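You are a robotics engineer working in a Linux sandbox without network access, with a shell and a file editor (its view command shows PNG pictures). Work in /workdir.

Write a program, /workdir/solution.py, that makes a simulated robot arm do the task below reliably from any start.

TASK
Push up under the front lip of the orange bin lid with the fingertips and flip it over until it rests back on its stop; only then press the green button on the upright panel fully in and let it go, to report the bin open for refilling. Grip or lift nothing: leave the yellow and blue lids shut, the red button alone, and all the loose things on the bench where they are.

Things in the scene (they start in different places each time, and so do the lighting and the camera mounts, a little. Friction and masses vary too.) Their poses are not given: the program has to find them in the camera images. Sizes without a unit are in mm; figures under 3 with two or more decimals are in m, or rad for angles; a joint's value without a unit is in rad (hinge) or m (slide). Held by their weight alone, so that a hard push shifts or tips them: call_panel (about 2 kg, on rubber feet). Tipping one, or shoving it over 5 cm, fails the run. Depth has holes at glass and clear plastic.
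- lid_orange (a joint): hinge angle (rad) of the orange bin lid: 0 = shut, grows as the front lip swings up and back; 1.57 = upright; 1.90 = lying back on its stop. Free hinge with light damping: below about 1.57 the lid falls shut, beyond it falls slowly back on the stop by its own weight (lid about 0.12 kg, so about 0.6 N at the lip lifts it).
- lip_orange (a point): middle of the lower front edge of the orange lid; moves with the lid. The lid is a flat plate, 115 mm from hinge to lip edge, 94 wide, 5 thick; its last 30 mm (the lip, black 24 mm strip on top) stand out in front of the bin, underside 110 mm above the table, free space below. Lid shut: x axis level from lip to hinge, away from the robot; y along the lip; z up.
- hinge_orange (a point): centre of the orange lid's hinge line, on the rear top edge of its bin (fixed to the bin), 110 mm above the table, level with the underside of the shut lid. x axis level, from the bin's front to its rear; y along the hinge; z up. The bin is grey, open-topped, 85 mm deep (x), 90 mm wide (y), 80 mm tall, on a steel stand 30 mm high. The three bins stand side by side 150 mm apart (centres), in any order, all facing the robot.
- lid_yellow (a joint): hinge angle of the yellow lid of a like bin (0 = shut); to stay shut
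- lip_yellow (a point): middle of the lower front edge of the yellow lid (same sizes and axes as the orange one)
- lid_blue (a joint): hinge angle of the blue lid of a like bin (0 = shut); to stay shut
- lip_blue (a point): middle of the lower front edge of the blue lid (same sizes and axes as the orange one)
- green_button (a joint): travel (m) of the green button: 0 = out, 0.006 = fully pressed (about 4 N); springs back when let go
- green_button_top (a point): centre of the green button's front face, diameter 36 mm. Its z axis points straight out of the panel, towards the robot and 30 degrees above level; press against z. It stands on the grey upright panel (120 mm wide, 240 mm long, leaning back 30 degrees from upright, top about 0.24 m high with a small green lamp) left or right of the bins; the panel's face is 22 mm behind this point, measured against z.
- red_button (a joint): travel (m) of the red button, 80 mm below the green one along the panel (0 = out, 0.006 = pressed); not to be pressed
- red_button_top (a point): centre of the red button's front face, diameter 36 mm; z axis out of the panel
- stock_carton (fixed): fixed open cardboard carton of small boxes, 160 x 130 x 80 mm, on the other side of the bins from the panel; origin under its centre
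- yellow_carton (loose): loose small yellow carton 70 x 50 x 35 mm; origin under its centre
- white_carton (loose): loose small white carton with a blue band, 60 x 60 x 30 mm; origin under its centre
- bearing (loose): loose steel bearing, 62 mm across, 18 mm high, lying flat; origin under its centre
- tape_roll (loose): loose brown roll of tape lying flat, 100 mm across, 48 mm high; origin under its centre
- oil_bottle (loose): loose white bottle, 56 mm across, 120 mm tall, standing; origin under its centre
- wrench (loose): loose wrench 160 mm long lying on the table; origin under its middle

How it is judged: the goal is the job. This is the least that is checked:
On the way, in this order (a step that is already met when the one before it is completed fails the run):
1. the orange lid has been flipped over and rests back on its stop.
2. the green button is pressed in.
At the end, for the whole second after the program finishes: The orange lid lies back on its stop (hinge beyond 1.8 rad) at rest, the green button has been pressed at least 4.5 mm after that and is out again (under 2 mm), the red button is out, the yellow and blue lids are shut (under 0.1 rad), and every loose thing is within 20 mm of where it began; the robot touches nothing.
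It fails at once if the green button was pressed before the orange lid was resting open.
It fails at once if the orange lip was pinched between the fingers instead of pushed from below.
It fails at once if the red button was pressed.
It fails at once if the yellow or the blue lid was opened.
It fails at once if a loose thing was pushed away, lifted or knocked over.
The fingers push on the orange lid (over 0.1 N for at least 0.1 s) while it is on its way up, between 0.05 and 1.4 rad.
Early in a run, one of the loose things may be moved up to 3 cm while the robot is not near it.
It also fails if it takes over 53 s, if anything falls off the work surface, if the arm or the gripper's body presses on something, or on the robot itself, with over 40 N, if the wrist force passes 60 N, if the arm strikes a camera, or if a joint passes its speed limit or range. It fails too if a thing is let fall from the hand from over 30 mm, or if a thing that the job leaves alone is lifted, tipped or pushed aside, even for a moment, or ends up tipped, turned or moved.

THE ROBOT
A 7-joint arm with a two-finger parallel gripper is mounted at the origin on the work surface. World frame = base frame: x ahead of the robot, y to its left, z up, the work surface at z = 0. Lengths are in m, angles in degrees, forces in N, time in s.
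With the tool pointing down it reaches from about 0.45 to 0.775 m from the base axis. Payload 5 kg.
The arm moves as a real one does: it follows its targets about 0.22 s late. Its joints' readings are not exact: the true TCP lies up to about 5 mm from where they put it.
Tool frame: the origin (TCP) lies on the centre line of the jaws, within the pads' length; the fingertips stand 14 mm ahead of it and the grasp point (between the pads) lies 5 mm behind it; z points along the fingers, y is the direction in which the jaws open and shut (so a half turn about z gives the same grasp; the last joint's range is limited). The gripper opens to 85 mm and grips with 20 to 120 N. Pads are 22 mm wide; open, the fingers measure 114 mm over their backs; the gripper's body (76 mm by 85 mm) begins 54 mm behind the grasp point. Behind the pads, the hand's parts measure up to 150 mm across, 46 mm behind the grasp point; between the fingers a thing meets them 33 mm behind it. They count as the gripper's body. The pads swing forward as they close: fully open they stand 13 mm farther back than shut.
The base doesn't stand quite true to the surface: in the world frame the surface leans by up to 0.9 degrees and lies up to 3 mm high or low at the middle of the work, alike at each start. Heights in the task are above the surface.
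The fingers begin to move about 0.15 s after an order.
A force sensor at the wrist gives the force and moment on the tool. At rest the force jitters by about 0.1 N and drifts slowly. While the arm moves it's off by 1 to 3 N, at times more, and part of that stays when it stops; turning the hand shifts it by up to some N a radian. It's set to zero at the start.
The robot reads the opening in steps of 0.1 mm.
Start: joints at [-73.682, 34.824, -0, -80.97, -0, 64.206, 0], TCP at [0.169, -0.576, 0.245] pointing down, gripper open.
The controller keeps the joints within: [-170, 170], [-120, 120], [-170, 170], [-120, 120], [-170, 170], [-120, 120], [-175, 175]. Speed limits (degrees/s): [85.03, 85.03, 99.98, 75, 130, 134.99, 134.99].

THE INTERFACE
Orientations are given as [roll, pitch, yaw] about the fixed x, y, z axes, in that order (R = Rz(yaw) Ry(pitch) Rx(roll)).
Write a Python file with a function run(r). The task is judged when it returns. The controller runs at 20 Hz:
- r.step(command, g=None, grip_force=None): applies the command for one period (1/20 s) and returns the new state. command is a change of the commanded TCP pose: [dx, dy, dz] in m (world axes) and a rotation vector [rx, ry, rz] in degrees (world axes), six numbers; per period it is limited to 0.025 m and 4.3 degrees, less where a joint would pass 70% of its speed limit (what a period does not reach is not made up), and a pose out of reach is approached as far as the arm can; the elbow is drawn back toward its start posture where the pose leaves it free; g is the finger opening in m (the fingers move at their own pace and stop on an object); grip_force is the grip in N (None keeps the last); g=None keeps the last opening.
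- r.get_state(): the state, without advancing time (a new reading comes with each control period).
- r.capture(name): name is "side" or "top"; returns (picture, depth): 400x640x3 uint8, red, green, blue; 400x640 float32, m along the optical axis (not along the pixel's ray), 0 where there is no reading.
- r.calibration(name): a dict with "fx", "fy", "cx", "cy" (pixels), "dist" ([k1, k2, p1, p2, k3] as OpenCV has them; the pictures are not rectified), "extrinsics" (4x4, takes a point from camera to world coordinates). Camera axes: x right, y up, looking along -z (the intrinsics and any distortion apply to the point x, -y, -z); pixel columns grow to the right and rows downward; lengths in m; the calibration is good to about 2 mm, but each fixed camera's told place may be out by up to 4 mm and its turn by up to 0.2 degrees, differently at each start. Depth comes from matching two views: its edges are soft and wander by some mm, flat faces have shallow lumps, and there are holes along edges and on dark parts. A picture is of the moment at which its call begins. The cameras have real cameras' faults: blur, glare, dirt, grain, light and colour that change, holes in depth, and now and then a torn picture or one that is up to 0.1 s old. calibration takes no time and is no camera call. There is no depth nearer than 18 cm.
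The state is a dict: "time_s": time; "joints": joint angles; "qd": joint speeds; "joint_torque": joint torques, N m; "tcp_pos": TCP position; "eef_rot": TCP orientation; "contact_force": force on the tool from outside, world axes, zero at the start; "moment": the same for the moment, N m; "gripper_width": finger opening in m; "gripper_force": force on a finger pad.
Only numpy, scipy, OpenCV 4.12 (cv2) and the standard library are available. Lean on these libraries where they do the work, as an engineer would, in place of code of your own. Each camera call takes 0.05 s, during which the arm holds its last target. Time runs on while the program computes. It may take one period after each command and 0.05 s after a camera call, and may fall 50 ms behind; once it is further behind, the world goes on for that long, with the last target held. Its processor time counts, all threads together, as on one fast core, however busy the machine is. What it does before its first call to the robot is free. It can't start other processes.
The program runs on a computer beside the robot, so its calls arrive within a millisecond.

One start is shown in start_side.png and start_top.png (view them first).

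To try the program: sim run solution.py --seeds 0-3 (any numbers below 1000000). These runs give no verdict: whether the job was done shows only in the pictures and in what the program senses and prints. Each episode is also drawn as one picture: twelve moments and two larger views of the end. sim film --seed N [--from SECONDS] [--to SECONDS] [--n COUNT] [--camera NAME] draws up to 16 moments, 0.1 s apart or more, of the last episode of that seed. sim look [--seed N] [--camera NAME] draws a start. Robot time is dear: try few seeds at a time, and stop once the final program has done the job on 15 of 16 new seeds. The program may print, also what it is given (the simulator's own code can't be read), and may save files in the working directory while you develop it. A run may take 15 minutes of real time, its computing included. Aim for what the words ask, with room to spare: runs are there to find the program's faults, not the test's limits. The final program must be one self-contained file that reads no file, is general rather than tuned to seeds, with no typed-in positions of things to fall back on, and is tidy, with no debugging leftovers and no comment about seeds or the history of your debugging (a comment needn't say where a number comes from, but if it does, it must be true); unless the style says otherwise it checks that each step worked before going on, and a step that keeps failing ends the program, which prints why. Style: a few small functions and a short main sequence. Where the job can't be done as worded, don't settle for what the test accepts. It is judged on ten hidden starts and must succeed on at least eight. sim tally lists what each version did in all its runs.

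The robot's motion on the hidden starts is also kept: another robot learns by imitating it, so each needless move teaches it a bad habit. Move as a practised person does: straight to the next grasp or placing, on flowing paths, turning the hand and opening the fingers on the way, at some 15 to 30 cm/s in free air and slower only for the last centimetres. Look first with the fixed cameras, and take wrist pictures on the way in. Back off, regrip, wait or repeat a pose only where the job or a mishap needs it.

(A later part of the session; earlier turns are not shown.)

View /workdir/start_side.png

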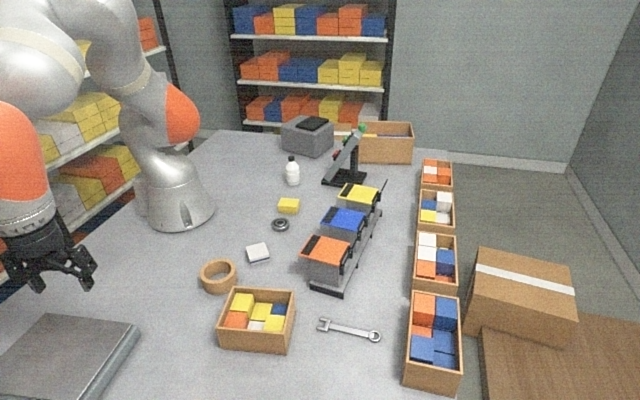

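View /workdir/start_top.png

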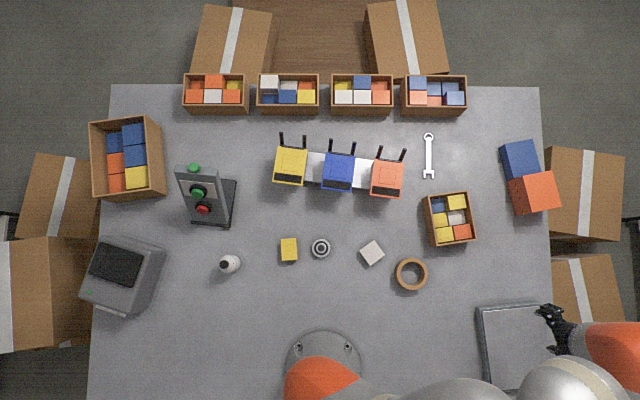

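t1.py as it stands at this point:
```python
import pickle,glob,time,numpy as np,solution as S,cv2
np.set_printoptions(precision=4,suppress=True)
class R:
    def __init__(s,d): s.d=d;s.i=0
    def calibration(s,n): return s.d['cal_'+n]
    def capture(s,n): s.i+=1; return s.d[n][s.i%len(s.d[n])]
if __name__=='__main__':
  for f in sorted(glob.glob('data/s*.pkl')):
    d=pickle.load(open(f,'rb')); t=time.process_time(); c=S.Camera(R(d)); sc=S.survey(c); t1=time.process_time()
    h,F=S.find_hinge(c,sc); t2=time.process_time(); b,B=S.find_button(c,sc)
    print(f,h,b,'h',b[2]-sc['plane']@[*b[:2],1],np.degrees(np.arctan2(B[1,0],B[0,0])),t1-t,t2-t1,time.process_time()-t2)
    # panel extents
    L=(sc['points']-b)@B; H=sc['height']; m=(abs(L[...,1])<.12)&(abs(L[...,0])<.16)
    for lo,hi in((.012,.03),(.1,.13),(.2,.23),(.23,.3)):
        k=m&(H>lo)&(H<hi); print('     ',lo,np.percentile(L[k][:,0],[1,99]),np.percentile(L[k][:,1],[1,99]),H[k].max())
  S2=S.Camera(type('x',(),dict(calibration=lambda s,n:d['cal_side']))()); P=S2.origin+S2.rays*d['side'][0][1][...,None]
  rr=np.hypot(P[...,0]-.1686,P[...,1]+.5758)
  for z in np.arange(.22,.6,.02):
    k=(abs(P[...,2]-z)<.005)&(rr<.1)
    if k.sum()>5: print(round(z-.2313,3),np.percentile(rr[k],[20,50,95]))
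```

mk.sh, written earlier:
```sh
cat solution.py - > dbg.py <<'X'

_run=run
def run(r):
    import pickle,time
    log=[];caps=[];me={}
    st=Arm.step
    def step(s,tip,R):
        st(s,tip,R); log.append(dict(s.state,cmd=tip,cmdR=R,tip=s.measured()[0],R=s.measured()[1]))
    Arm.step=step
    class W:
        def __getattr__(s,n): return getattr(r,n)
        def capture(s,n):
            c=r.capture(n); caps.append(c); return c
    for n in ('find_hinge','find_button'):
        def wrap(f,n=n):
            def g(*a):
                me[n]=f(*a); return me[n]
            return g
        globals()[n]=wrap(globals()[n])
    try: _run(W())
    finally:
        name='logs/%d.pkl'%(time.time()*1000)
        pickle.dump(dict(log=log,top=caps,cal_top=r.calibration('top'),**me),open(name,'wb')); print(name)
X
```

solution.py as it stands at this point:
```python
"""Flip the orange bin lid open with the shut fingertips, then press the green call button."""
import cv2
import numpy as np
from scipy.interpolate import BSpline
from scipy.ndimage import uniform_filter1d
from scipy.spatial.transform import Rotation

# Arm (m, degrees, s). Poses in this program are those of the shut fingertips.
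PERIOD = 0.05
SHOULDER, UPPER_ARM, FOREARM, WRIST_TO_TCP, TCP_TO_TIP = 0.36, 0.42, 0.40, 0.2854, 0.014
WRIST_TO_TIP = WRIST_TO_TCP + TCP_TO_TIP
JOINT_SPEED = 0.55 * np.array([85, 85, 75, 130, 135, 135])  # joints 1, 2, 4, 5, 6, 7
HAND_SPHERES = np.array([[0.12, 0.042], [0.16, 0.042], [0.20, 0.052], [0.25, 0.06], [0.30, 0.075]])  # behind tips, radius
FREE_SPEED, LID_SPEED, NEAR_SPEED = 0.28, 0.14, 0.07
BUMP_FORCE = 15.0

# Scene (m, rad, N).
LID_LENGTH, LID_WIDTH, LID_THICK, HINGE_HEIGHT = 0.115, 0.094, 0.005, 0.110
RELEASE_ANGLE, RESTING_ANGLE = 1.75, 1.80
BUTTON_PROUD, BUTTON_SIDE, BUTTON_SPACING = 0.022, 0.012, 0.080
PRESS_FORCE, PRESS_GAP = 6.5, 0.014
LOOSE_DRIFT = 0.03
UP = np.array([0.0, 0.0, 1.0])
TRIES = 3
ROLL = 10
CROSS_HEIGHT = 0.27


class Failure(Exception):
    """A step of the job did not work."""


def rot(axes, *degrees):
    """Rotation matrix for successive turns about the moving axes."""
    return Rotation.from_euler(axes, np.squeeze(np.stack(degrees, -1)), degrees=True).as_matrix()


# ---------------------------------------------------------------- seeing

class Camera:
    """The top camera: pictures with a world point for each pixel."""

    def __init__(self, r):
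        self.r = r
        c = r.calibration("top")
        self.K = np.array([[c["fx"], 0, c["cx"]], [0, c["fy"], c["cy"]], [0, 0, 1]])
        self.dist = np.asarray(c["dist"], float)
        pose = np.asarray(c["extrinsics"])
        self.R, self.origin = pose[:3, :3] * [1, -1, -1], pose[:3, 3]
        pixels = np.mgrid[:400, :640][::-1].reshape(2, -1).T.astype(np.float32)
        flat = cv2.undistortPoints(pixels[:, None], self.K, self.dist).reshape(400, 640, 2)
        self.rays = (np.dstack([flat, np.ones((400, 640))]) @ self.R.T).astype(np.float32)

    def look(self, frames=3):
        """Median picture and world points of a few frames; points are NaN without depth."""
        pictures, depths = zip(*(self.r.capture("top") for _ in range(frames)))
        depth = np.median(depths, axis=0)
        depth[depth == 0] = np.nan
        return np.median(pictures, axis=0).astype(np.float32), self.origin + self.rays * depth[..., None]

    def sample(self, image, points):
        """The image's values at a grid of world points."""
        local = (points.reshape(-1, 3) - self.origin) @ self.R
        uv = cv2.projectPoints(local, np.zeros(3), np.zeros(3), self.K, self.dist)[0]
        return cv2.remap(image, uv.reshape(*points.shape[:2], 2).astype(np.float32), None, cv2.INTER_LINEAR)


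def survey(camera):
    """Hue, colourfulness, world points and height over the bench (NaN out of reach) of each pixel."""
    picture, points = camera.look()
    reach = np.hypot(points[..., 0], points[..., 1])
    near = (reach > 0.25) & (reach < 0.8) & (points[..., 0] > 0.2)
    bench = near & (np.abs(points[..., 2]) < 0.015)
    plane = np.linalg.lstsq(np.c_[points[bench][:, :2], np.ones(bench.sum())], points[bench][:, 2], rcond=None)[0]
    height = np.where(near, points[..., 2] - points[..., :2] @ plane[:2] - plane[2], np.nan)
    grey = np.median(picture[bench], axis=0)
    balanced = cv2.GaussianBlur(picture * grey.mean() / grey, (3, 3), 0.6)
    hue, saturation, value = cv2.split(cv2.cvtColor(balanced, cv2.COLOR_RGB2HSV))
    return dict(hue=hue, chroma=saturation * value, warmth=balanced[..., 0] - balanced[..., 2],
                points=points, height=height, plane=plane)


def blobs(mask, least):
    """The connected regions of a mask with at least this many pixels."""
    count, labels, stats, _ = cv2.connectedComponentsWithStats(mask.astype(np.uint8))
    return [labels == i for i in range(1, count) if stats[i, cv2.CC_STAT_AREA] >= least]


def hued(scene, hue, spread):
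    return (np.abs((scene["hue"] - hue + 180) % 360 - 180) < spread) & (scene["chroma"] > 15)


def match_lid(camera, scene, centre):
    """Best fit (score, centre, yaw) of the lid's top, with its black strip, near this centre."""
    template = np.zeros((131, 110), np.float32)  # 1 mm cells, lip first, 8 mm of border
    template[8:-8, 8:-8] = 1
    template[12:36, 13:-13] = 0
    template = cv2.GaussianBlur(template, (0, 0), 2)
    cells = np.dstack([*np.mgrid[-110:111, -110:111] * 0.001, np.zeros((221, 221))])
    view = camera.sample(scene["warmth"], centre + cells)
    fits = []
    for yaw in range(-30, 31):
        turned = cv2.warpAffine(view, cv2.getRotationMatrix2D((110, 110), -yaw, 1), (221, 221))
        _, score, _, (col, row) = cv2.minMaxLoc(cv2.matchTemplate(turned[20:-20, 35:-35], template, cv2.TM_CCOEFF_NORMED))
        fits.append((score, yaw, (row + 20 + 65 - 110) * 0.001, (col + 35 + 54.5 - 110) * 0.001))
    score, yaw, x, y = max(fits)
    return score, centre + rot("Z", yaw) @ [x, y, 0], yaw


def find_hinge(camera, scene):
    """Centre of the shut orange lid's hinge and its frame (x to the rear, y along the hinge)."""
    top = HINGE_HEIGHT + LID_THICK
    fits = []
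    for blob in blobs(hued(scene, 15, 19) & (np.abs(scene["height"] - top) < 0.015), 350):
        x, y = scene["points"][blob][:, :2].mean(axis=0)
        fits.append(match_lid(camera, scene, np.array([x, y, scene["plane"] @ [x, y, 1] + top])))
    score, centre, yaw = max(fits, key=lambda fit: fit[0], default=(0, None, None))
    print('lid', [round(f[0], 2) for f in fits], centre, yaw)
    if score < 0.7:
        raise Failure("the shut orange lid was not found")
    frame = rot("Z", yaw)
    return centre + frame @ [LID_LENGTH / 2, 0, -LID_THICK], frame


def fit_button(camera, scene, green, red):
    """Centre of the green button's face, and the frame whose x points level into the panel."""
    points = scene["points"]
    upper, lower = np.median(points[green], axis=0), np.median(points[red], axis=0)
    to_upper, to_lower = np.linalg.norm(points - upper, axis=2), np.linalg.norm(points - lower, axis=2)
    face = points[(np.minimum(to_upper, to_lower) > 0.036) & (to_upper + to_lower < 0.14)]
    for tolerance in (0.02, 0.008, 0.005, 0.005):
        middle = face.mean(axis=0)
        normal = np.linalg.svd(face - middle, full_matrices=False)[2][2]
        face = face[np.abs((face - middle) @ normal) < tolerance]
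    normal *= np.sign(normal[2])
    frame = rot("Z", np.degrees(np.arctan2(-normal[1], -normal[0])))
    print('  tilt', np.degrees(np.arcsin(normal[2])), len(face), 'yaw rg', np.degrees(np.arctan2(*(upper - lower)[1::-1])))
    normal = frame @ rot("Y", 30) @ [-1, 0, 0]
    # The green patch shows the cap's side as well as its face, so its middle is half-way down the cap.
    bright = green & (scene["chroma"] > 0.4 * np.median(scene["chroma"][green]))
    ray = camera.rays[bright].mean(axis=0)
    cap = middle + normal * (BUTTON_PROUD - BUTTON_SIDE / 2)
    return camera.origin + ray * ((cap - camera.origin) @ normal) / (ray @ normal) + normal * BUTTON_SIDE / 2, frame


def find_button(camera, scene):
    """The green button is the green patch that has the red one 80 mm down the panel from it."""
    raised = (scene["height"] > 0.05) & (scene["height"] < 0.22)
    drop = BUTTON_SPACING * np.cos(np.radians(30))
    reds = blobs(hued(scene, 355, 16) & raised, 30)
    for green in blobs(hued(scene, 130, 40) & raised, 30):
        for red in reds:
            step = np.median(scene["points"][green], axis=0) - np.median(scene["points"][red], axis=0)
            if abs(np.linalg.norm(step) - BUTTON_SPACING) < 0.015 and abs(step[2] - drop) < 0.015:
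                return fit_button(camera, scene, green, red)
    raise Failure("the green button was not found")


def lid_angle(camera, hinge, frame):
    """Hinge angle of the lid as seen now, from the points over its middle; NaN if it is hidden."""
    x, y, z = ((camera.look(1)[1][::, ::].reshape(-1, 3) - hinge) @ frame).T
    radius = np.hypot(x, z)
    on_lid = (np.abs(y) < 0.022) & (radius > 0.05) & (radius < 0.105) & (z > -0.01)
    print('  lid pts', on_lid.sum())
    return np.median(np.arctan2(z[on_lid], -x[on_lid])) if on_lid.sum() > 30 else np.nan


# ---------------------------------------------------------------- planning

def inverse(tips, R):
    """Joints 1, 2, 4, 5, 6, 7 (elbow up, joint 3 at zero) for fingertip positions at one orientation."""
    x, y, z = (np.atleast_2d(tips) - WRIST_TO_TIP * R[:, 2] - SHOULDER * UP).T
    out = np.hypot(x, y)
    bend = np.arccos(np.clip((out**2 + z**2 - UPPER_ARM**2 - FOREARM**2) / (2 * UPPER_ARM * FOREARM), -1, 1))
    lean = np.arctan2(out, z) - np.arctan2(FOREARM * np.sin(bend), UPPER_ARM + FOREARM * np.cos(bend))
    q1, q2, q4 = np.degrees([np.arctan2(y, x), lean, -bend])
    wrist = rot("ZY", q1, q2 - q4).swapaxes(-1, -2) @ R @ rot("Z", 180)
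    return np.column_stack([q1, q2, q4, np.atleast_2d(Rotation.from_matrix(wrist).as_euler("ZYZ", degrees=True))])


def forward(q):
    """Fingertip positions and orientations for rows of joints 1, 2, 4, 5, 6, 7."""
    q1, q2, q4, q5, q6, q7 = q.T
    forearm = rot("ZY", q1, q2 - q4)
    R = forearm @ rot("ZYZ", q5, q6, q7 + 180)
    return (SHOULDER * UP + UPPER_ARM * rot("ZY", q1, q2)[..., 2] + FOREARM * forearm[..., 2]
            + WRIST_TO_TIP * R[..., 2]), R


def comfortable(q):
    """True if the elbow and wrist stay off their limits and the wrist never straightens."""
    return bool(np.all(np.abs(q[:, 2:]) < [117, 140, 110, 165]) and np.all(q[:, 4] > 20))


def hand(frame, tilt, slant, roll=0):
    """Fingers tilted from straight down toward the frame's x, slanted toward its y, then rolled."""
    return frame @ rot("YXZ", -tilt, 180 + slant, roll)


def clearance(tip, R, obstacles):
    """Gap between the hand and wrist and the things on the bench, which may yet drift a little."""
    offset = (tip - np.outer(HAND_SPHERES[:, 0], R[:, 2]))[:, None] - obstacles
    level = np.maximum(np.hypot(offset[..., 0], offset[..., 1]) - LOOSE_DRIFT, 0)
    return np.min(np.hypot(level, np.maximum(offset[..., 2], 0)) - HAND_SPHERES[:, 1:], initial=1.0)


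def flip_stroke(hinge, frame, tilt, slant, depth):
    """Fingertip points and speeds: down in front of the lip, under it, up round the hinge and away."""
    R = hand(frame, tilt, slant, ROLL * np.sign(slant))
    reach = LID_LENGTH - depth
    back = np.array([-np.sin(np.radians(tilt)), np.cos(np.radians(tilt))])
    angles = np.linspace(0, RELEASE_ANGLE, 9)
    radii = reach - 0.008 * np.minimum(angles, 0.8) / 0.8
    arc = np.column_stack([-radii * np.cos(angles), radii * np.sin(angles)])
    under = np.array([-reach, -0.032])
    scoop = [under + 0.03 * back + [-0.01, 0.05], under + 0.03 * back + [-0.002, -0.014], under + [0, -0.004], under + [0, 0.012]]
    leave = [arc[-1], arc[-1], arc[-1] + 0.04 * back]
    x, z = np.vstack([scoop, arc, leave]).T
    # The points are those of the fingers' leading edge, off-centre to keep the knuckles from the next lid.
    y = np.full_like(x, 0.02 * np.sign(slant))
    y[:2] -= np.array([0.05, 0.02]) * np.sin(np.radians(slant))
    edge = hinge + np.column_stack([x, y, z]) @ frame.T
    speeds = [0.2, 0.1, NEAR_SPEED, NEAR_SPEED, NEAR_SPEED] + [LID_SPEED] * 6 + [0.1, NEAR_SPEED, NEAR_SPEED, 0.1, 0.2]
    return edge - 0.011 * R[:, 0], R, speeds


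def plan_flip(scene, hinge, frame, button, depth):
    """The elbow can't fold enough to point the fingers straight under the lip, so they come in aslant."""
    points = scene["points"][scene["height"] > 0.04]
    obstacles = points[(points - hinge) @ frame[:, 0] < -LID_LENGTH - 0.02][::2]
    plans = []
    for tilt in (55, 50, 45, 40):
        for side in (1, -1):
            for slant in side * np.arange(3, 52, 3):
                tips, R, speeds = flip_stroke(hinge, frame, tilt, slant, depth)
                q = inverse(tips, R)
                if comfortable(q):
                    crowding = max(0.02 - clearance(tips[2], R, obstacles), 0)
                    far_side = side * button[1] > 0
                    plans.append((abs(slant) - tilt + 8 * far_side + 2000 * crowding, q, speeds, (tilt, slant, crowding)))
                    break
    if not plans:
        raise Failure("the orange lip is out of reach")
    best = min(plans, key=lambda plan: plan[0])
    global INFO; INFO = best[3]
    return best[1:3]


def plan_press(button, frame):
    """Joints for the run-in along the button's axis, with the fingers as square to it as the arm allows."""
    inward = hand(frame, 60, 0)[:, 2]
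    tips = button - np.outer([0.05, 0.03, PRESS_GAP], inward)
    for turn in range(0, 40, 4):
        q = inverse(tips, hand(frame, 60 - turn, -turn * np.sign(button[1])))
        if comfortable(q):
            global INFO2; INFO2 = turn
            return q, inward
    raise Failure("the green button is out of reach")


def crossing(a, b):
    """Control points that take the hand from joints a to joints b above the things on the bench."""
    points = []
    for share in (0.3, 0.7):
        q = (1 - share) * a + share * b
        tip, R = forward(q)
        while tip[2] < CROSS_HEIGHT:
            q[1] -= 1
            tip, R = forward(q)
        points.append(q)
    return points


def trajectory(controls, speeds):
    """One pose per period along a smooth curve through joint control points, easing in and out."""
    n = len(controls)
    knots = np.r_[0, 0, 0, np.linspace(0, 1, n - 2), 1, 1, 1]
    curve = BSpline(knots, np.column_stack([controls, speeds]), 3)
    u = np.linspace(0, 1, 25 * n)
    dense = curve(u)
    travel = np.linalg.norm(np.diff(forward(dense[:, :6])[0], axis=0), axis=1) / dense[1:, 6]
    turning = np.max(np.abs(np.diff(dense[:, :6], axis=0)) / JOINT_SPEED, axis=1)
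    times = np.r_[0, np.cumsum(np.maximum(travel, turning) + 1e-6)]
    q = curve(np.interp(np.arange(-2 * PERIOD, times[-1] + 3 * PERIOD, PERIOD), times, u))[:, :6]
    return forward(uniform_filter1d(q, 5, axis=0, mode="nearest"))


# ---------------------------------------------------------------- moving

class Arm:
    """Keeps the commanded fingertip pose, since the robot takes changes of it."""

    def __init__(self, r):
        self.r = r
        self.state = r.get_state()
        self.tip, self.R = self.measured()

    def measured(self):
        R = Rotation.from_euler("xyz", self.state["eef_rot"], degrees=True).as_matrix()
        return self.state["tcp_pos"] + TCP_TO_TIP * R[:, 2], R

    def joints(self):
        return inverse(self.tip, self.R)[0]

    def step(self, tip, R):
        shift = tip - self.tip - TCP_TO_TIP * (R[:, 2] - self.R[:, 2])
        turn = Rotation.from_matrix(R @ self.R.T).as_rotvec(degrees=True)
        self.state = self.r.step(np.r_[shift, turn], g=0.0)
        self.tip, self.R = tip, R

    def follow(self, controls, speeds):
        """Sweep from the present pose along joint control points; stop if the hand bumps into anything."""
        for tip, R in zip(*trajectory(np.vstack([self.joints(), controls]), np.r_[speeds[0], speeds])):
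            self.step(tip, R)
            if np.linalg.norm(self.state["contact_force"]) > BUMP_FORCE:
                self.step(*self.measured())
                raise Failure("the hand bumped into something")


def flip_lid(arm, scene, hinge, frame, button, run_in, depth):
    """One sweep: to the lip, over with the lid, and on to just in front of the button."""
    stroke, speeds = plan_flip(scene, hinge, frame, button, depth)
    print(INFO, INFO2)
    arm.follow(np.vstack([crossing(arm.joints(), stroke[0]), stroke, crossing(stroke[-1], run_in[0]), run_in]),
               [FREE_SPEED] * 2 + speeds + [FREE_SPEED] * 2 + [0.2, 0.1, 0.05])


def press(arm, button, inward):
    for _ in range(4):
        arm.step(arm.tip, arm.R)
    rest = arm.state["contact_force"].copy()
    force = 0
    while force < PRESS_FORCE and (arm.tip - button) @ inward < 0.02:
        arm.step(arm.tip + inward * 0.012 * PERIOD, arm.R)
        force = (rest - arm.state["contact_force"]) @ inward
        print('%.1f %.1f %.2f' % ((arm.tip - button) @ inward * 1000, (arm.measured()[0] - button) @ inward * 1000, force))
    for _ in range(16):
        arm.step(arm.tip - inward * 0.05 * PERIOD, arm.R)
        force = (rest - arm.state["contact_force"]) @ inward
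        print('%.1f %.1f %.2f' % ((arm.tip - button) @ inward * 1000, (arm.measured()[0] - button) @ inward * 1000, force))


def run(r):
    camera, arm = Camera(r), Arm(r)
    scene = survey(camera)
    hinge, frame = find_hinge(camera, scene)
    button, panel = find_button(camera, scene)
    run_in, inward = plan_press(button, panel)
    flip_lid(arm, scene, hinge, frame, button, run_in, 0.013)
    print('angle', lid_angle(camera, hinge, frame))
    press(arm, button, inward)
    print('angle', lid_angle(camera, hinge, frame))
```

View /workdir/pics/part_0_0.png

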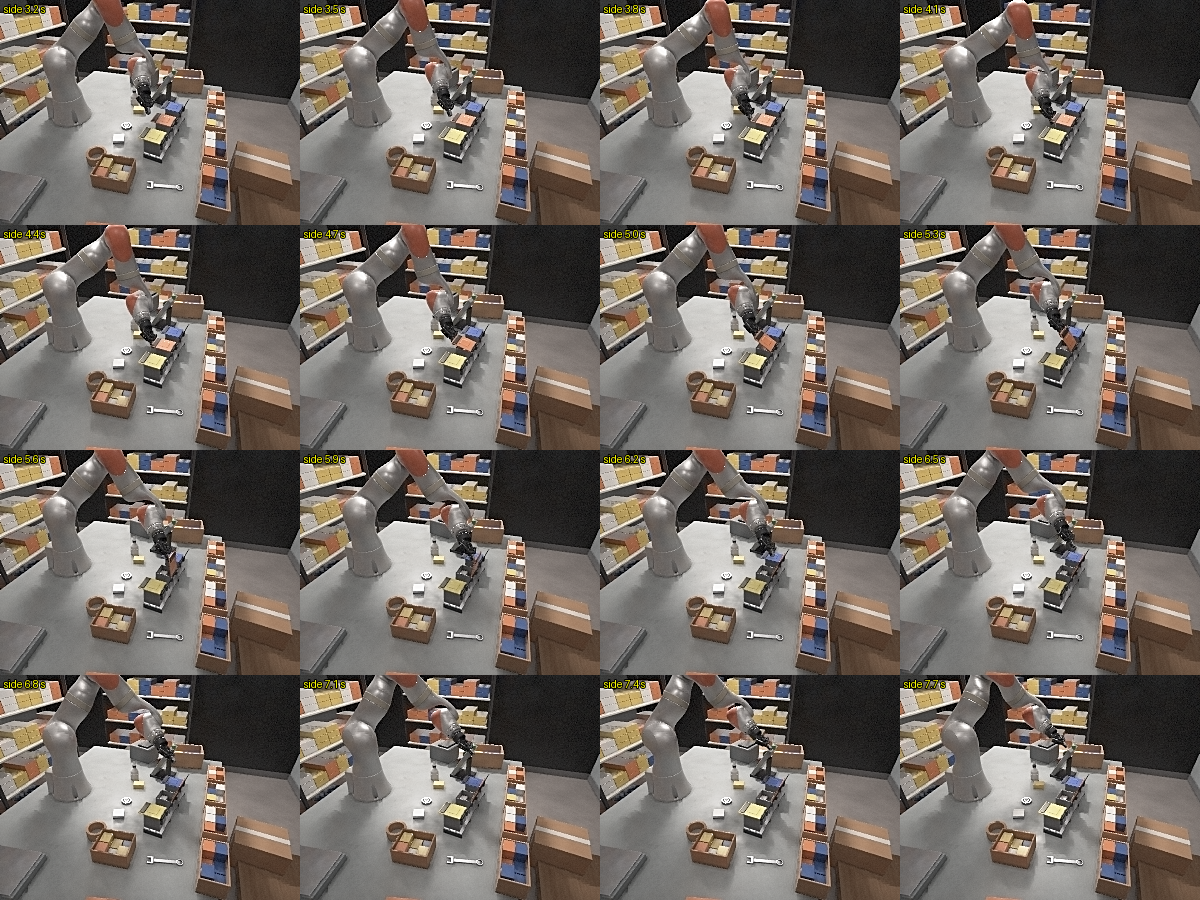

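```bash
cd /workdir; for i in $(seq 10 39); do sim look --seed $i --camera top; done | tail -2; ls pics | head -50
```

```text
picture: /workdir/pics/look_30.png
picture: /workdir/pics/look_31.png
film_7_0.png
g.png
look_10.png
look_11.png
look_12.png
look_13.png
look_14.png
look_15.png
look_16.png
look_17.png
look_18.png
look_19.png
look_2.png
look_20.png
look_21.png
look_22.png
look_23.png
look_24.png
look_25.png
look_26.png
look_27.png
look_28.png
look_29.png
look_3.png
look_30.png
look_31.png
look_4.png
look_5.png
look_6.png
look_7.png
look_8.png
look_9.png
part_0_0.png
side_all.png
top_all.png
w.png
z.png
```

```bash
cd /workdir; python3 - <<'E'
import cv2,numpy as np
I=[cv2.imread(f'pics/look_{i}.png') for i in range(2,32)]; print(I[0].shape)
I=[x[120:300,140:500] for x in I]
cv2.imwrite('pics/z.png',np.vstack([np.hstack(I[i:i+5]) for i in range(0,30,5)]))
E
```

View /workdir/pics/z.png

```text
(400, 640, 3)
```

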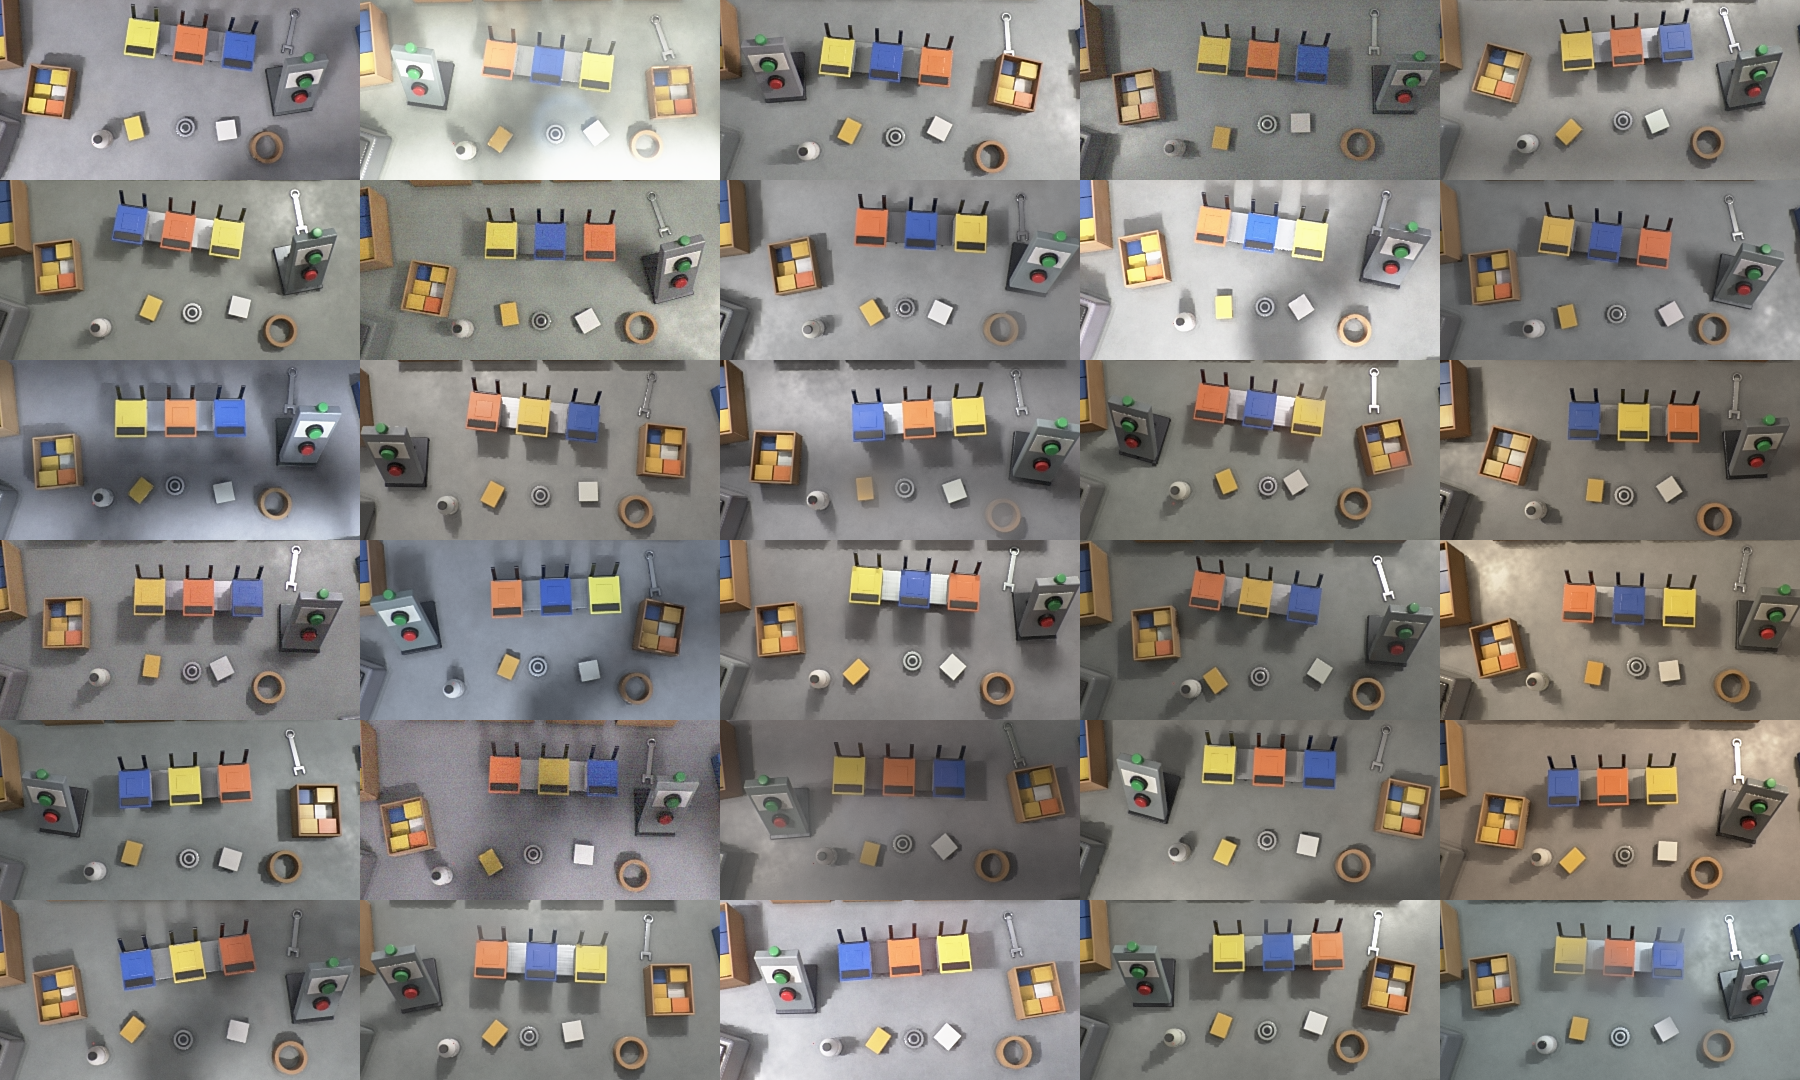

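```bash
cd /workdir; cat > solution.py <<'E'
"""Flip the orange bin lid open with the shut fingertips, then press the green call button."""
import cv2
import numpy as np
from scipy.interpolate import BSpline
from scipy.ndimage import uniform_filter1d
from scipy.spatial.transform import Rotation

# The arm (m, degrees, s). Positions of the hand are those of the shut fingertips.
PERIOD = 0.05
SHOULDER, UPPER_ARM, FOREARM, WRIST_TO_TIP, TCP_TO_TIP = 0.36, 0.42, 0.40, 0.2994, 0.014
PAD_HALF_WIDTH = 0.011
HAND_BALLS = np.array([[0.12, 0.042], [0.16, 0.042], [0.20, 0.052], [0.25, 0.06], [0.30, 0.075]])  # distance behind the tips, radius
JOINT_SPEED = 0.5 * np.array([85, 85, 75, 130, 135, 135])  # joints 1, 2, 4, 5, 6, 7

# The things (m, rad).
LID_LENGTH, LID_THICK, HINGE_HEIGHT, RESTING_ANGLE = 0.115, 0.005, 0.110, 1.80
BUTTON_PROUD, BUTTON_CAP, BUTTON_SPACING = 0.022, 0.012, 0.080
LOOSE_DRIFT = 0.03

# The motion (m, m/s, rad, N).
FREE_SPEED, LID_SPEED, NEAR_SPEED, TOUCH_SPEED, CREEP_SPEED = 0.28, 0.14, 0.07, 0.015, 0.003
CROSS_HEIGHT, PRESS_GAP = 0.27, 0.014
LIP_DEPTHS = (0.013, 0.020, 0.008)  # how far the fingertips go under the lip, try by try
RELEASE_ANGLE = 1.82
TOUCH_FORCE, PRESS_FORCE, BUMP_FORCE = 1.0, 6.5, 15.0
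TRIES = 3
UP = np.array([0.0, 0.0, 1.0])


class Failure(Exception):
    """A step of the job did not work."""


def rot(axes, *degrees):
    """Rotation matrix for successive turns about the moving axes."""
    return Rotation.from_euler(axes, np.squeeze(np.stack(degrees, -1)), degrees=True).as_matrix()


# ---------------------------------------------------------------- seeing

class Camera:
    """The top camera: pictures with a world point for each pixel."""

    def __init__(self, r):
        self.r = r
        c = r.calibration("top")
        self.K = np.array([[c["fx"], 0, c["cx"]], [0, c["fy"], c["cy"]], [0, 0, 1]])
        self.dist = np.asarray(c["dist"], float)
        pose = np.asarray(c["extrinsics"])
        self.R, self.origin = pose[:3, :3] * [1, -1, -1], pose[:3, 3]
        pixels = np.mgrid[:400, :640][::-1].reshape(2, -1).T.astype(np.float32)
        flat = cv2.undistortPoints(pixels[:, None], self.K, self.dist).reshape(400, 640, 2)
        self.rays = np.dstack([flat, np.ones((400, 640))]) @ self.R.T

    def points(self, depth):
        """World point of each pixel; NaN where there is no depth."""
        return self.origin + self.rays * np.where(depth > 0, depth, np.nan)[..., None]

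    def look(self):
        """Picture and world points from the median of three frames."""
        pictures, depths = zip(*(self.r.capture("top") for _ in range(3)))
        return np.median(pictures, axis=0).astype(np.float32), self.points(np.median(depths, axis=0))

    def glance(self):
        """World points from a single frame."""
        return self.points(self.r.capture("top")[1])

    def sample(self, image, points):
        """The image's values at a grid of world points."""
        local = (points.reshape(-1, 3) - self.origin) @ self.R
        uv = cv2.projectPoints(local, np.zeros(3), np.zeros(3), self.K, self.dist)[0]
        return cv2.remap(image, uv.reshape(*points.shape[:2], 2).astype(np.float32), None, cv2.INTER_LINEAR)


def survey(camera):
    """White-balanced colour, world point and height over the bench (NaN out of reach) of each pixel."""
    picture, points = camera.look()
    reach = np.hypot(points[..., 0], points[..., 1])
    near = (reach > 0.25) & (reach < 0.8) & (points[..., 0] > 0.2)
    bench = near & (np.abs(points[..., 2]) < 0.015)
    x, y, z = points[bench].T
    plane = np.linalg.lstsq(np.column_stack([x, y, np.ones_like(x)]), z, rcond=None)[0]
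    height = np.where(near, points[..., 2] - points[..., :2] @ plane[:2] - plane[2], np.nan)
    grey = np.median(picture[bench], axis=0)
    balanced = cv2.GaussianBlur(picture * grey.mean() / grey, (3, 3), 0.6)
    hue, saturation, value = cv2.split(cv2.cvtColor(balanced, cv2.COLOR_RGB2HSV))
    return dict(hue=hue, chroma=saturation * value, warmth=balanced[..., 0] - balanced[..., 2],
                points=points, height=height, plane=plane)


def patches(scene, hues, heights, least):
    """Masks of the coloured patches within these hues and heights that have at least this many pixels."""
    mask = (((scene["hue"] - hues[0]) % 360 < hues[1] - hues[0]) & (scene["chroma"] > 15)
            & (scene["height"] > heights[0]) & (scene["height"] < heights[1]))
    count, labels, stats, _ = cv2.connectedComponentsWithStats(mask.astype(np.uint8))
    return [labels == i for i in range(1, count) if stats[i, cv2.CC_STAT_AREA] >= least]


def match_lid(camera, scene, centre):
    """Best fit (score, centre, frame) of a lid's top, with its black strip, near this centre."""
    template = np.zeros((131, 110), np.float32)  # 1 mm cells, lip first, 8 mm of border
    template[8:-8, 8:-8] = 1
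    template[12:36, 13:-13] = 0
    template = cv2.GaussianBlur(template, (0, 0), 2)
    cells = np.dstack([*np.mgrid[-110:111, -110:111] * 0.001, np.zeros((221, 221))])
    view = camera.sample(scene["warmth"], centre + cells)
    fits = []
    for yaw in range(-30, 31):
        turned = cv2.warpAffine(view, cv2.getRotationMatrix2D((110, 110), -yaw, 1), (221, 221))
        scores = cv2.matchTemplate(turned[20:-20, 35:-35], template, cv2.TM_CCOEFF_NORMED)
        _, score, _, (col, row) = cv2.minMaxLoc(scores)
        fits.append((score, yaw, *(0.001 * ([row, col] - (np.array(scores.shape) - 1) / 2))))
    score, yaw, x, y = max(fits)
    frame = rot("Z", yaw)
    return score, centre + frame @ [x, y, 0], frame


def find_hinge(camera, scene):
    """Centre of the shut orange lid's hinge, and its frame (x to the rear, y along the hinge)."""
    top = HINGE_HEIGHT + LID_THICK
    warm = patches(scene, (0, 70), (top - 0.015, top + 0.015), 350)
    for hue, i in sorted((np.median(scene["hue"][patch]), i) for i, patch in enumerate(warm)):
        if hue > 38:  # yellow from here on
            break
        x, y = scene["points"][warm[i]][:, :2].mean(axis=0)
        score, centre, frame = match_lid(camera, scene, np.array([x, y, scene["plane"] @ [x, y, 1] + top]))
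        if score > 0.7:
            return centre + frame @ [LID_LENGTH / 2, 0, -LID_THICK], frame
    raise Failure("the shut orange lid was not found")


def fit_button(camera, scene, green, upper, lower):
    """Centre of the green button's face, and the frame whose x points level into the panel."""
    to_upper, to_lower = (np.linalg.norm(scene["points"] - button, axis=2) for button in (upper, lower))
    face = scene["points"][(np.minimum(to_upper, to_lower) > 0.036) & (to_upper + to_lower < 0.14)]
    for tolerance in (0.02, 0.008, 0.005, 0.005):
        middle = face.mean(axis=0)
        normal = np.linalg.svd(face - middle, full_matrices=False)[2][2]
        face = face[np.abs((face - middle) @ normal) < tolerance]
    normal *= np.sign(normal[2])
    frame = rot("Z", np.degrees(np.arctan2(-normal[1], -normal[0])))
    normal = frame @ rot("Y", 30) @ [-1, 0, 0]
    # The green patch shows the cap's side as well as its face, so its middle is half-way down the cap.
    ray = camera.rays[green & (scene["chroma"] > 0.4 * np.median(scene["chroma"][green]))].mean(axis=0)
    distance = ((middle - camera.origin) @ normal + BUTTON_PROUD - BUTTON_CAP / 2) / (ray @ normal)
    return camera.origin + distance * ray + normal * BUTTON_CAP / 2, frame


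def find_button(camera, scene):
    """The green button is the green patch that has a red one 80 mm down the panel from it."""
    reds = patches(scene, (-25, 12), (0.08, 0.16), 30)
    for green in patches(scene, (90, 170), (0.15, 0.225), 30):
        for red in reds:
            upper, lower = (np.median(scene["points"][patch], axis=0) for patch in (green, red))
            if abs(np.linalg.norm(upper - lower) - BUTTON_SPACING) < 0.015:
                return fit_button(camera, scene, green, upper, lower)
    raise Failure("the green button was not found")


def locate(camera):
    """The scene, the hinge with its frame and the green button with its frame."""
    for tries_left in reversed(range(TRIES)):
        scene = survey(camera)
        try:
            return scene, *find_hinge(camera, scene), *find_button(camera, scene)
        except Failure:
            if not tries_left:
                raise


def lid_rests_open(camera, hinge, frame):
    """True once the middle of the lid is seen back on its stop; a lid still falling gets some time."""
    for _ in range(20):
        x, y, z = ((camera.glance().reshape(-1, 3) - hinge) @ frame).T
        on_lid = (np.abs(y) < 0.022) & (np.abs(np.hypot(x, z) - 0.078) < 0.028) & (z > -0.01)
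        if on_lid.sum() > 30:
            angle = np.median(np.arctan2(z[on_lid], -x[on_lid]))
            if angle > RESTING_ANGLE or angle < 0.15:
                return angle > RESTING_ANGLE
    raise Failure("the orange lid is seen neither shut nor on its stop")


# ---------------------------------------------------------------- planning

def inverse(tips, R):
    """Joints 1, 2, 4, 5, 6, 7 (elbow up, joint 3 at zero) for fingertip positions at one orientation."""
    x, y, z = (np.atleast_2d(tips) - WRIST_TO_TIP * R[:, 2] - SHOULDER * UP).T
    out = np.hypot(x, y)
    bend = np.arccos(np.clip((out**2 + z**2 - UPPER_ARM**2 - FOREARM**2) / (2 * UPPER_ARM * FOREARM), -1, 1))
    lean = np.arctan2(out, z) - np.arctan2(FOREARM * np.sin(bend), UPPER_ARM + FOREARM * np.cos(bend))
    q1, q2, q4 = np.degrees([np.arctan2(y, x), lean, -bend])
    wrist = Rotation.from_matrix(rot("ZY", q1, q2 - q4).swapaxes(-1, -2) @ R @ rot("Z", 180))
    return np.column_stack([q1, q2, q4, np.atleast_2d(wrist.as_euler("ZYZ", degrees=True))])


def forward(q):
    """Fingertip positions and orientations for rows of joints 1, 2, 4, 5, 6, 7."""
    q1, q2, q4, q5, q6, q7 = q.T
    upper_arm, forearm = rot("ZY", q1, q2), rot("ZY", q1, q2 - q4)
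    R = forearm @ rot("ZYZ", q5, q6, q7 + 180)
    return SHOULDER * UP + UPPER_ARM * upper_arm[..., 2] + FOREARM * forearm[..., 2] + WRIST_TO_TIP * R[..., 2], R


def comfortable(q):
    """True if the elbow and wrist stay off their limits and the wrist never straightens."""
    return np.all(np.abs(q[:, 2:]) < [117, 140, 110, 165]) and np.all(q[:, 4] > 20)


def hand(frame, tilt, slant, roll=0):
    """Fingers tilted from straight down toward the frame's x, slanted toward its y, then rolled."""
    return frame @ rot("YXZ", -tilt, 180 + slant, roll)


def clearance(tip, R, obstacles):
    """Gap between the hand and wrist and the things on the bench, which may yet drift a little."""
    offset = (tip - np.outer(HAND_BALLS[:, 0], R[:, 2]))[:, None] - obstacles
    level = np.maximum(np.hypot(offset[..., 0], offset[..., 1]) - LOOSE_DRIFT, 0)
    return np.min(np.hypot(level, np.maximum(offset[..., 2], 0)) - HAND_BALLS[:, 1:], initial=1.0)


def flip_stroke(hinge, frame, tilt, slant, depth):
    """Fingertip points, orientation and speeds: down before the lip, under it, round the hinge, away."""
    back = np.array([-np.sin(np.radians(tilt)), np.cos(np.radians(tilt))])
    under = np.array([depth - LID_LENGTH, -0.032])
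    before = under + 0.03 * back
    scoop = [before + [-0.01, 0.05], before + [-0.002, -0.014], under + [0, -0.004], under + [0, 0.012]]
    angles = np.linspace(0, RELEASE_ANGLE, 9)
    radii = LID_LENGTH - depth - 0.01 * np.minimum(angles, 0.8)
    arc = np.column_stack([-radii * np.cos(angles), radii * np.sin(angles)])
    x, z = np.vstack([scoop, arc, arc[-1], arc[-1], arc[-1] + 0.04 * back]).T
    speeds = [0.2, 0.1] + [NEAR_SPEED] * 3 + [LID_SPEED] * 6 + [0.1, NEAR_SPEED, NEAR_SPEED, 0.1, 0.2]
    # Pushing off-centre, with the hand rolled a little, keeps the knuckles from this lid and the next.
    y = np.full_like(x, 0.02 * np.sign(slant))
    y[:2] -= np.array([0.05, 0.02]) * np.sin(np.radians(slant))
    R = hand(frame, tilt, slant, 10 * np.sign(slant))
    upper_edge = hinge + np.column_stack([x, y, z]) @ frame.T
    return upper_edge - PAD_HALF_WIDTH * R[:, 0], R, speeds


def plan_flip(scene, hinge, frame, button, depth):
    """Joint control points and speeds for the flip.

    The elbow can't fold enough to point the fingers straight under the lip, so they come in aslant:
    as level and as little slanted as reach and room allow, and by preference from the panel's side.
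    """
    points = scene["points"][scene["height"] > 0.04]
    obstacles = points[(points - hinge) @ frame[:, 0] < -LID_LENGTH - 0.02][::2]
    plans = []
    for tilt in (55, 50, 45, 40):
        for side in (1, -1):
            for slant in side * np.arange(3, 52, 3):
                tips, R, speeds = flip_stroke(hinge, frame, tilt, slant, depth)
                q = inverse(tips, R)
                if comfortable(q):
                    crowding = max(0.02 - clearance(tips[tips[:, 2].argmin()], R, obstacles), 0)
                    plans.append((abs(slant) - tilt + 8 * (side * button[1] > 0) + 2000 * crowding, q, speeds))
                    break
    if not plans:
        raise Failure("the orange lip is out of reach")
    return min(plans, key=lambda plan: plan[0])[1:]


def plan_run_in(button, frame):
    """Joint control points along the button's axis, fingers as square to it as the arm allows, and that axis."""
    inward = hand(frame, 60, 0)[:, 2]
    tips = button - np.outer([0.05, 0.03, PRESS_GAP], inward)
    for turn in range(0, 40, 4):
        q = inverse(tips, hand(frame, 60 - turn, -turn * np.sign(button[1])))
        if comfortable(q):
            return q, inward
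    raise Failure("the green button is out of reach")


def crossing(a, b):
    """Two control points that take the hand from joints a to joints b above the things on the bench."""
    points = a + np.outer([0.3, 0.7], b - a)
    for q in points:
        while forward(q)[0][2] < CROSS_HEIGHT:
            q[1] -= 1
    return points


def trajectory(controls, speeds):
    """One pose per period along a smooth curve drawn by joint control points, easing in and out."""
    n = len(controls)
    curve = BSpline(np.r_[0, 0, 0, np.linspace(0, 1, n - 2), 1, 1, 1], np.column_stack([controls, speeds]), 3)
    u = np.linspace(0, 1, 25 * n)
    q, speed = curve(u)[:, :6], curve(u)[1:, 6]
    travel = np.linalg.norm(np.diff(forward(q)[0], axis=0), axis=1) / speed
    turning = np.max(np.abs(np.diff(q, axis=0)) / JOINT_SPEED, axis=1)
    times = np.r_[0, np.cumsum(np.maximum(travel, turning) + 1e-6)]
    ticks = np.arange(-PERIOD, times[-1] + 3 * PERIOD, PERIOD)
    return forward(uniform_filter1d(curve(np.interp(ticks, times, u))[:, :6], 5, axis=0, mode="nearest"))


# ---------------------------------------------------------------- moving

class Arm:
    """Keeps the commanded fingertip pose, since the robot takes changes of it. The fingers stay shut."""

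    def __init__(self, r):
        self.r = r
        self.state = r.get_state()
        self.tip, self.R = self.measured()

    def measured(self):
        R = Rotation.from_euler("xyz", self.state["eef_rot"], degrees=True).as_matrix()
        return self.state["tcp_pos"] + TCP_TO_TIP * R[:, 2], R

    def step(self, tip, R):
        shift = tip - self.tip - TCP_TO_TIP * (R[:, 2] - self.R[:, 2])
        turn = Rotation.from_matrix(R @ self.R.T).as_rotvec(degrees=True)
        self.state = self.r.step(np.r_[shift, turn], g=0.0)
        self.tip, self.R = tip, R

    def slide(self, velocity):
        """Move straight for one period and return the force on the hand."""
        self.step(self.tip + velocity * PERIOD, self.R)
        return np.array(self.state["contact_force"])

    def follow(self, controls, speeds):
        """Sweep from the present pose along joint control points; stop if the hand bumps into anything."""
        controls = np.vstack([inverse(self.tip, self.R), controls])
        for tip, R in zip(*trajectory(controls, np.r_[speeds[0], speeds])):
            self.step(tip, R)
            if np.linalg.norm(self.state["contact_force"]) > BUMP_FORCE:
                self.step(*self.measured())
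                raise Failure("the hand bumped into something")


def back_off(arm, inward, distance):
    """Draw the fingers straight back from the button."""
    profile = np.sin(np.linspace(0.5, np.pi, 10, endpoint=False))
    for share in profile / profile.sum():
        arm.slide(-inward * distance * share / PERIOD)


def open_lid(arm, camera, scene, hinge, frame, button, run_in, inward):
    """One sweep to the lip, over with the lid and on to the button, where the camera can see the lid."""
    for depth in LIP_DEPTHS:
        stroke, speeds = plan_flip(scene, hinge, frame, button, depth)
        here = inverse(arm.tip, arm.R)[0]
        arm.follow(np.vstack([crossing(here, stroke[0]), stroke, crossing(stroke[-1], run_in[0]), run_in]),
                   [FREE_SPEED] * 2 + speeds + [FREE_SPEED] * 2 + [0.2, 0.1, 0.05])
        if lid_rests_open(camera, hinge, frame):
            return
        back_off(arm, inward, 0.04)
    raise Failure("the orange lid stays shut")


def press(arm, button, inward):
    """Push until the button bottoms out; True if its spring was felt over most of the travel first."""
    rest = np.mean([arm.slide(inward * TOUCH_SPEED) for _ in range(8)][4:], axis=0)
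    force, sprung = 0.0, 0.0
    while force < PRESS_FORCE and (arm.tip - button) @ inward < BUTTON_PROUD:
        before = arm.measured()[0]
        force = (rest - arm.slide(inward * (CREEP_SPEED if force > TOUCH_FORCE else TOUCH_SPEED))) @ inward
        if force > TOUCH_FORCE:
            sprung += (arm.measured()[0] - before) @ inward
    return force >= PRESS_FORCE and sprung > 0.004


def press_button(arm, button, inward):
    """Press the button fully in and let it go."""
    for _ in range(TRIES):
        if press(arm, button, inward):
            back_off(arm, inward, 0.05)
            return
        back_off(arm, inward, (arm.tip - button) @ inward + PRESS_GAP)
    raise Failure("the green button was not felt to go fully in")


def run(r):
    camera, arm = Camera(r), Arm(r)
    try:
        scene, hinge, frame, button, panel = locate(camera)
        run_in, inward = plan_run_in(button, panel)
        open_lid(arm, camera, scene, hinge, frame, button, run_in, inward)
        press_button(arm, button, inward)
        if not lid_rests_open(camera, hinge, frame):
            raise Failure("the orange lid has fallen shut again")
        print("Done: the orange lid rests open and the green button was pressed.")
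    except Failure as failure:
        print("Stopped:", failure)
E
cat > rep.py <<'E'
import pickle,sys,glob,numpy as np,solution as S
from t1 import R
np.set_printoptions(precision=1,suppress=True,linewidth=200,floatmode='fixed')
for f in sorted(glob.glob('logs/*.pkl'))[-int(sys.argv[1]):]:
    d=pickle.load(open(f,'rb')); h,F=d['find_hinge']; b,B=d['find_button']; L=d['log']; inw=S.hand(B,60,0)[:,2]
    rr=R(d); rr.i=-1; cam=S.Camera(rr); sc=S.survey(cam)
    hs=[round(float(np.median(sc['hue'][p]))) for p in S.patches(sc,(0,70),(.1,.13),350)]
    gp=[(int(p.sum()),int(np.median(sc['chroma'][p])),int(np.median(sc['hue'][p]))) for p in S.patches(sc,(90,170),(.15,.225),30)+S.patches(sc,(-25,12),(.08,.16),30)]
    score=S.match_lid(cam,sc,h+F@[-.0575,0,.005])[0]
    ang=[]
    for im,z in d['top'][3:]:
        x,y,z=((cam.points(z).reshape(-1,3)-h)@F).T; k=(abs(y)<.022)&(abs(np.hypot(x,z)-.078)<.028)&(z>-.01); ang.append(round(float(np.median(np.arctan2(z[k],-x[k]))),2))
    tip=np.array([s['tip'] for s in L]); cmd=np.array([s['cmd'] for s in L]); Fo=np.array([s['contact_force'] for s in L]); q=np.array([s['joints'] for s in L]); qd=np.array([s['qd'] for s in L]); g=np.array([s['gripper_force'] for s in L])
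    p=(tip-b)@inw; near=np.linalg.norm(tip-b,axis=1)<.015; i0=np.nonzero(near)[0][0]; ip=i0+np.argmax(-Fo[i0:]@inw)
    it=i0+np.nonzero(g[i0:]>.3)[0][0]
    lat=(tip[ip]-b-inw*p[ip]); loc=(tip-h)@F*1000; il=loc[:,2].argmin(); ic=il+np.nonzero(g[il:]>.12)[0][0]; ie=il+loc[il:il+50,0].argmax()
    dl=L[il]['R'][:,2]@F
    print(f[-10:],'hinge',h*1000,'btn',b*1000,'hues',hs,'score %.2f'%score,gp,'ang',ang)
    print('    tilt %.0f slant %.0f'%(np.degrees(np.arctan2(dl[0],-dl[2])),np.degrees(np.arcsin(dl[1]))),'contact',loc[ic],'end',loc[ie],'gt %.2f'%((g[il:ie]>.1).sum()*.05),'Fmax %.1f'%np.linalg.norm(Fo[:i0],axis=1).max(),'touch %.1f stop %.1f lat %.1f Fp %.1f'%(p[it]*1000,p[ip]*1000,np.linalg.norm(lat)*1000,-Fo[ip]@inw))
    print('    qmax',abs(q).max(0).round(),'q6min %.0f'%q[:,5].min(),'qd%',(abs(qd).max(0)/[85,85,100,75,130,135,135]*100).round())
E
sh mk.sh; sim run dbg.py --seeds 11,18,21,31,32; python3 rep.py 5
```

```text
seed 11: ran (13.22 s, 0.17 s of it while the program computed)
  peaks (forces smoothed over 0.04 s; joint_speed as a share of its limit): {'wrist_N': 8.99, 'joint_speed': 0.52}
  printed:
    Done: the orange lid rests open and the green button was pressed.
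    logs/1799220381986.pkl
seed 18: ran (15.12 s, 0.17 s of it while the program computed)
  peaks (forces smoothed over 0.04 s; joint_speed as a share of its limit): {'wrist_N': 8.01, 'joint_speed': 0.54}
  printed:
    Done: the orange lid rests open and the green button was pressed.
    logs/1799220384656.pkl
seed 21: ran (13.16 s, 0.16 s of it while the program computed)
  peaks (forces smoothed over 0.04 s; joint_speed as a share of its limit): {'wrist_N': 8.94, 'joint_speed': 0.55}
  printed:
    Done: the orange lid rests open and the green button was pressed.
    logs/1799220380825.pkl
seed 31: ran (14.92 s, 0.17 s of it while the program computed)
  peaks (forces smoothed over 0.04 s; joint_speed as a share of its limit): {'wrist_N': 10.99, 'joint_speed': 0.55}
  printed:
    Done: the orange lid rests open and the green button was pressed.
    logs/1799220384785.pkl
seed 32: ran (12.67 s, 0.12 s of it while the program computed)
  peaks (forces smoothed over 0.04 s; joint_speed as a share of its limit): {'wrist_N': 8.82, 'joint_speed': 0.53}
  printed:
    Done: the orange lid rests open and the green button was pressed.
    logs/1799220407423.pkl
seed 11 drawn, picture: /workdir/pics/film_12_11.png
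seed 18 drawn, picture: /workdir/pics/film_12_18.png
seed 21 drawn, picture: /workdir/pics/film_12_21.png
seed 31 drawn, picture: /workdir/pics/film_12_31.png
seed 32 drawn, picture: /workdir/pics/film_12_32.png
5 run
380825.pkl hinge [692.7 159.1 113.0] btn [495.3 422.0 192.9] hues [20, 47] score 0.96 [(120, 31, 129), (125, 48, 1)] ang [1.92, 1.9]
    tilt 55 slant -18 contact [-108.9  -21.5  -21.3] end [  7.4 -21.3  86.1] gt 1.40 Fmax 3.6 touch 2.4 stop 8.3 lat 0.1 Fp 9.3
    qmax [ 77.0  52.0  17.0 113.0  98.0  64.0 141.0] q6min 37 qd% [55.0 19.0  7.0 23.0 24.0  7.0 33.0]
381986.pkl hinge [655.2 143.6 110.1] btn [536.7 390.8 186.5] hues [26, 55] score 0.96 [(117, 57, 135), (112, 79, 357)] ang [1.89, 1.9]
    tilt 55 slant -24 contact [-108.4  -21.5  -15.3] end [  7.2 -21.4  85.7] gt 1.35 Fmax 3.7 touch 6.1 stop 12.4 lat 0.1 Fp 9.9
    qmax [ 76.0  53.0  23.0 113.0  87.0  64.0 138.0] q6min 39 qd% [52.0 21.0  6.0 21.0 21.0  7.0 32.0]
384656.pkl hinge [671.3 168.6 106.8] btn [ 526.9 -371.6  190.4] hues [37, 61] score 0.96 [(139, 54, 129), (151, 83, 357)] ang [1.93, 1.91]
    tilt 55 slant -18 contact [-108.2  -21.6  -15.0] end [  7.6 -22.4  85.6] gt 1.35 Fmax 3.4 touch -5.1 stop 1.3 lat 0.1 Fp 7.8
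    qmax [ 74.0  52.0  25.0 115.0  97.0  64.0 141.0] q6min 27 qd% [54.0 21.0 13.0 22.0 36.0  8.0 49.0]
384785.pkl hinge [683.8 109.1 110.5] btn [ 532.0 -381.6  194.1] hues [19, 46] score 0.95 [(106, 32, 124), (121, 50, 4)] ang [1.91, 1.89]
    tilt 55 slant -33 contact [-109.1  -21.3  -19.8] end [  7.0 -21.8  85.3] gt 1.35 Fmax 3.9 touch -5.9 stop 0.1 lat 0.1 Fp 12.1
    qmax [ 74.0  55.0  20.0 114.0 103.0  64.0 149.0] q6min 37 qd% [55.0 22.0 13.0 25.0 37.0  7.0 51.0]
407423.pkl hinge [639.5  11.9 110.6] btn [486.4 372.9 186.5] hues [49, 21] score 0.96 [(111, 28, 135), (102, 37, 1)] ang [1.92, 1.91]
    tilt 45 slant -42 contact [-110.5  -21.1  -17.6] end [  6.0 -20.5  89.9] gt 1.40 Fmax 6.3 touch 2.4 stop 8.5 lat 0.1 Fp 9.3
    qmax [ 74.0  52.0  16.0 116.0  82.0  64.0 127.0] q6min 38 qd% [53.0 23.0  7.0 26.0 23.0  7.0 32.0]
```

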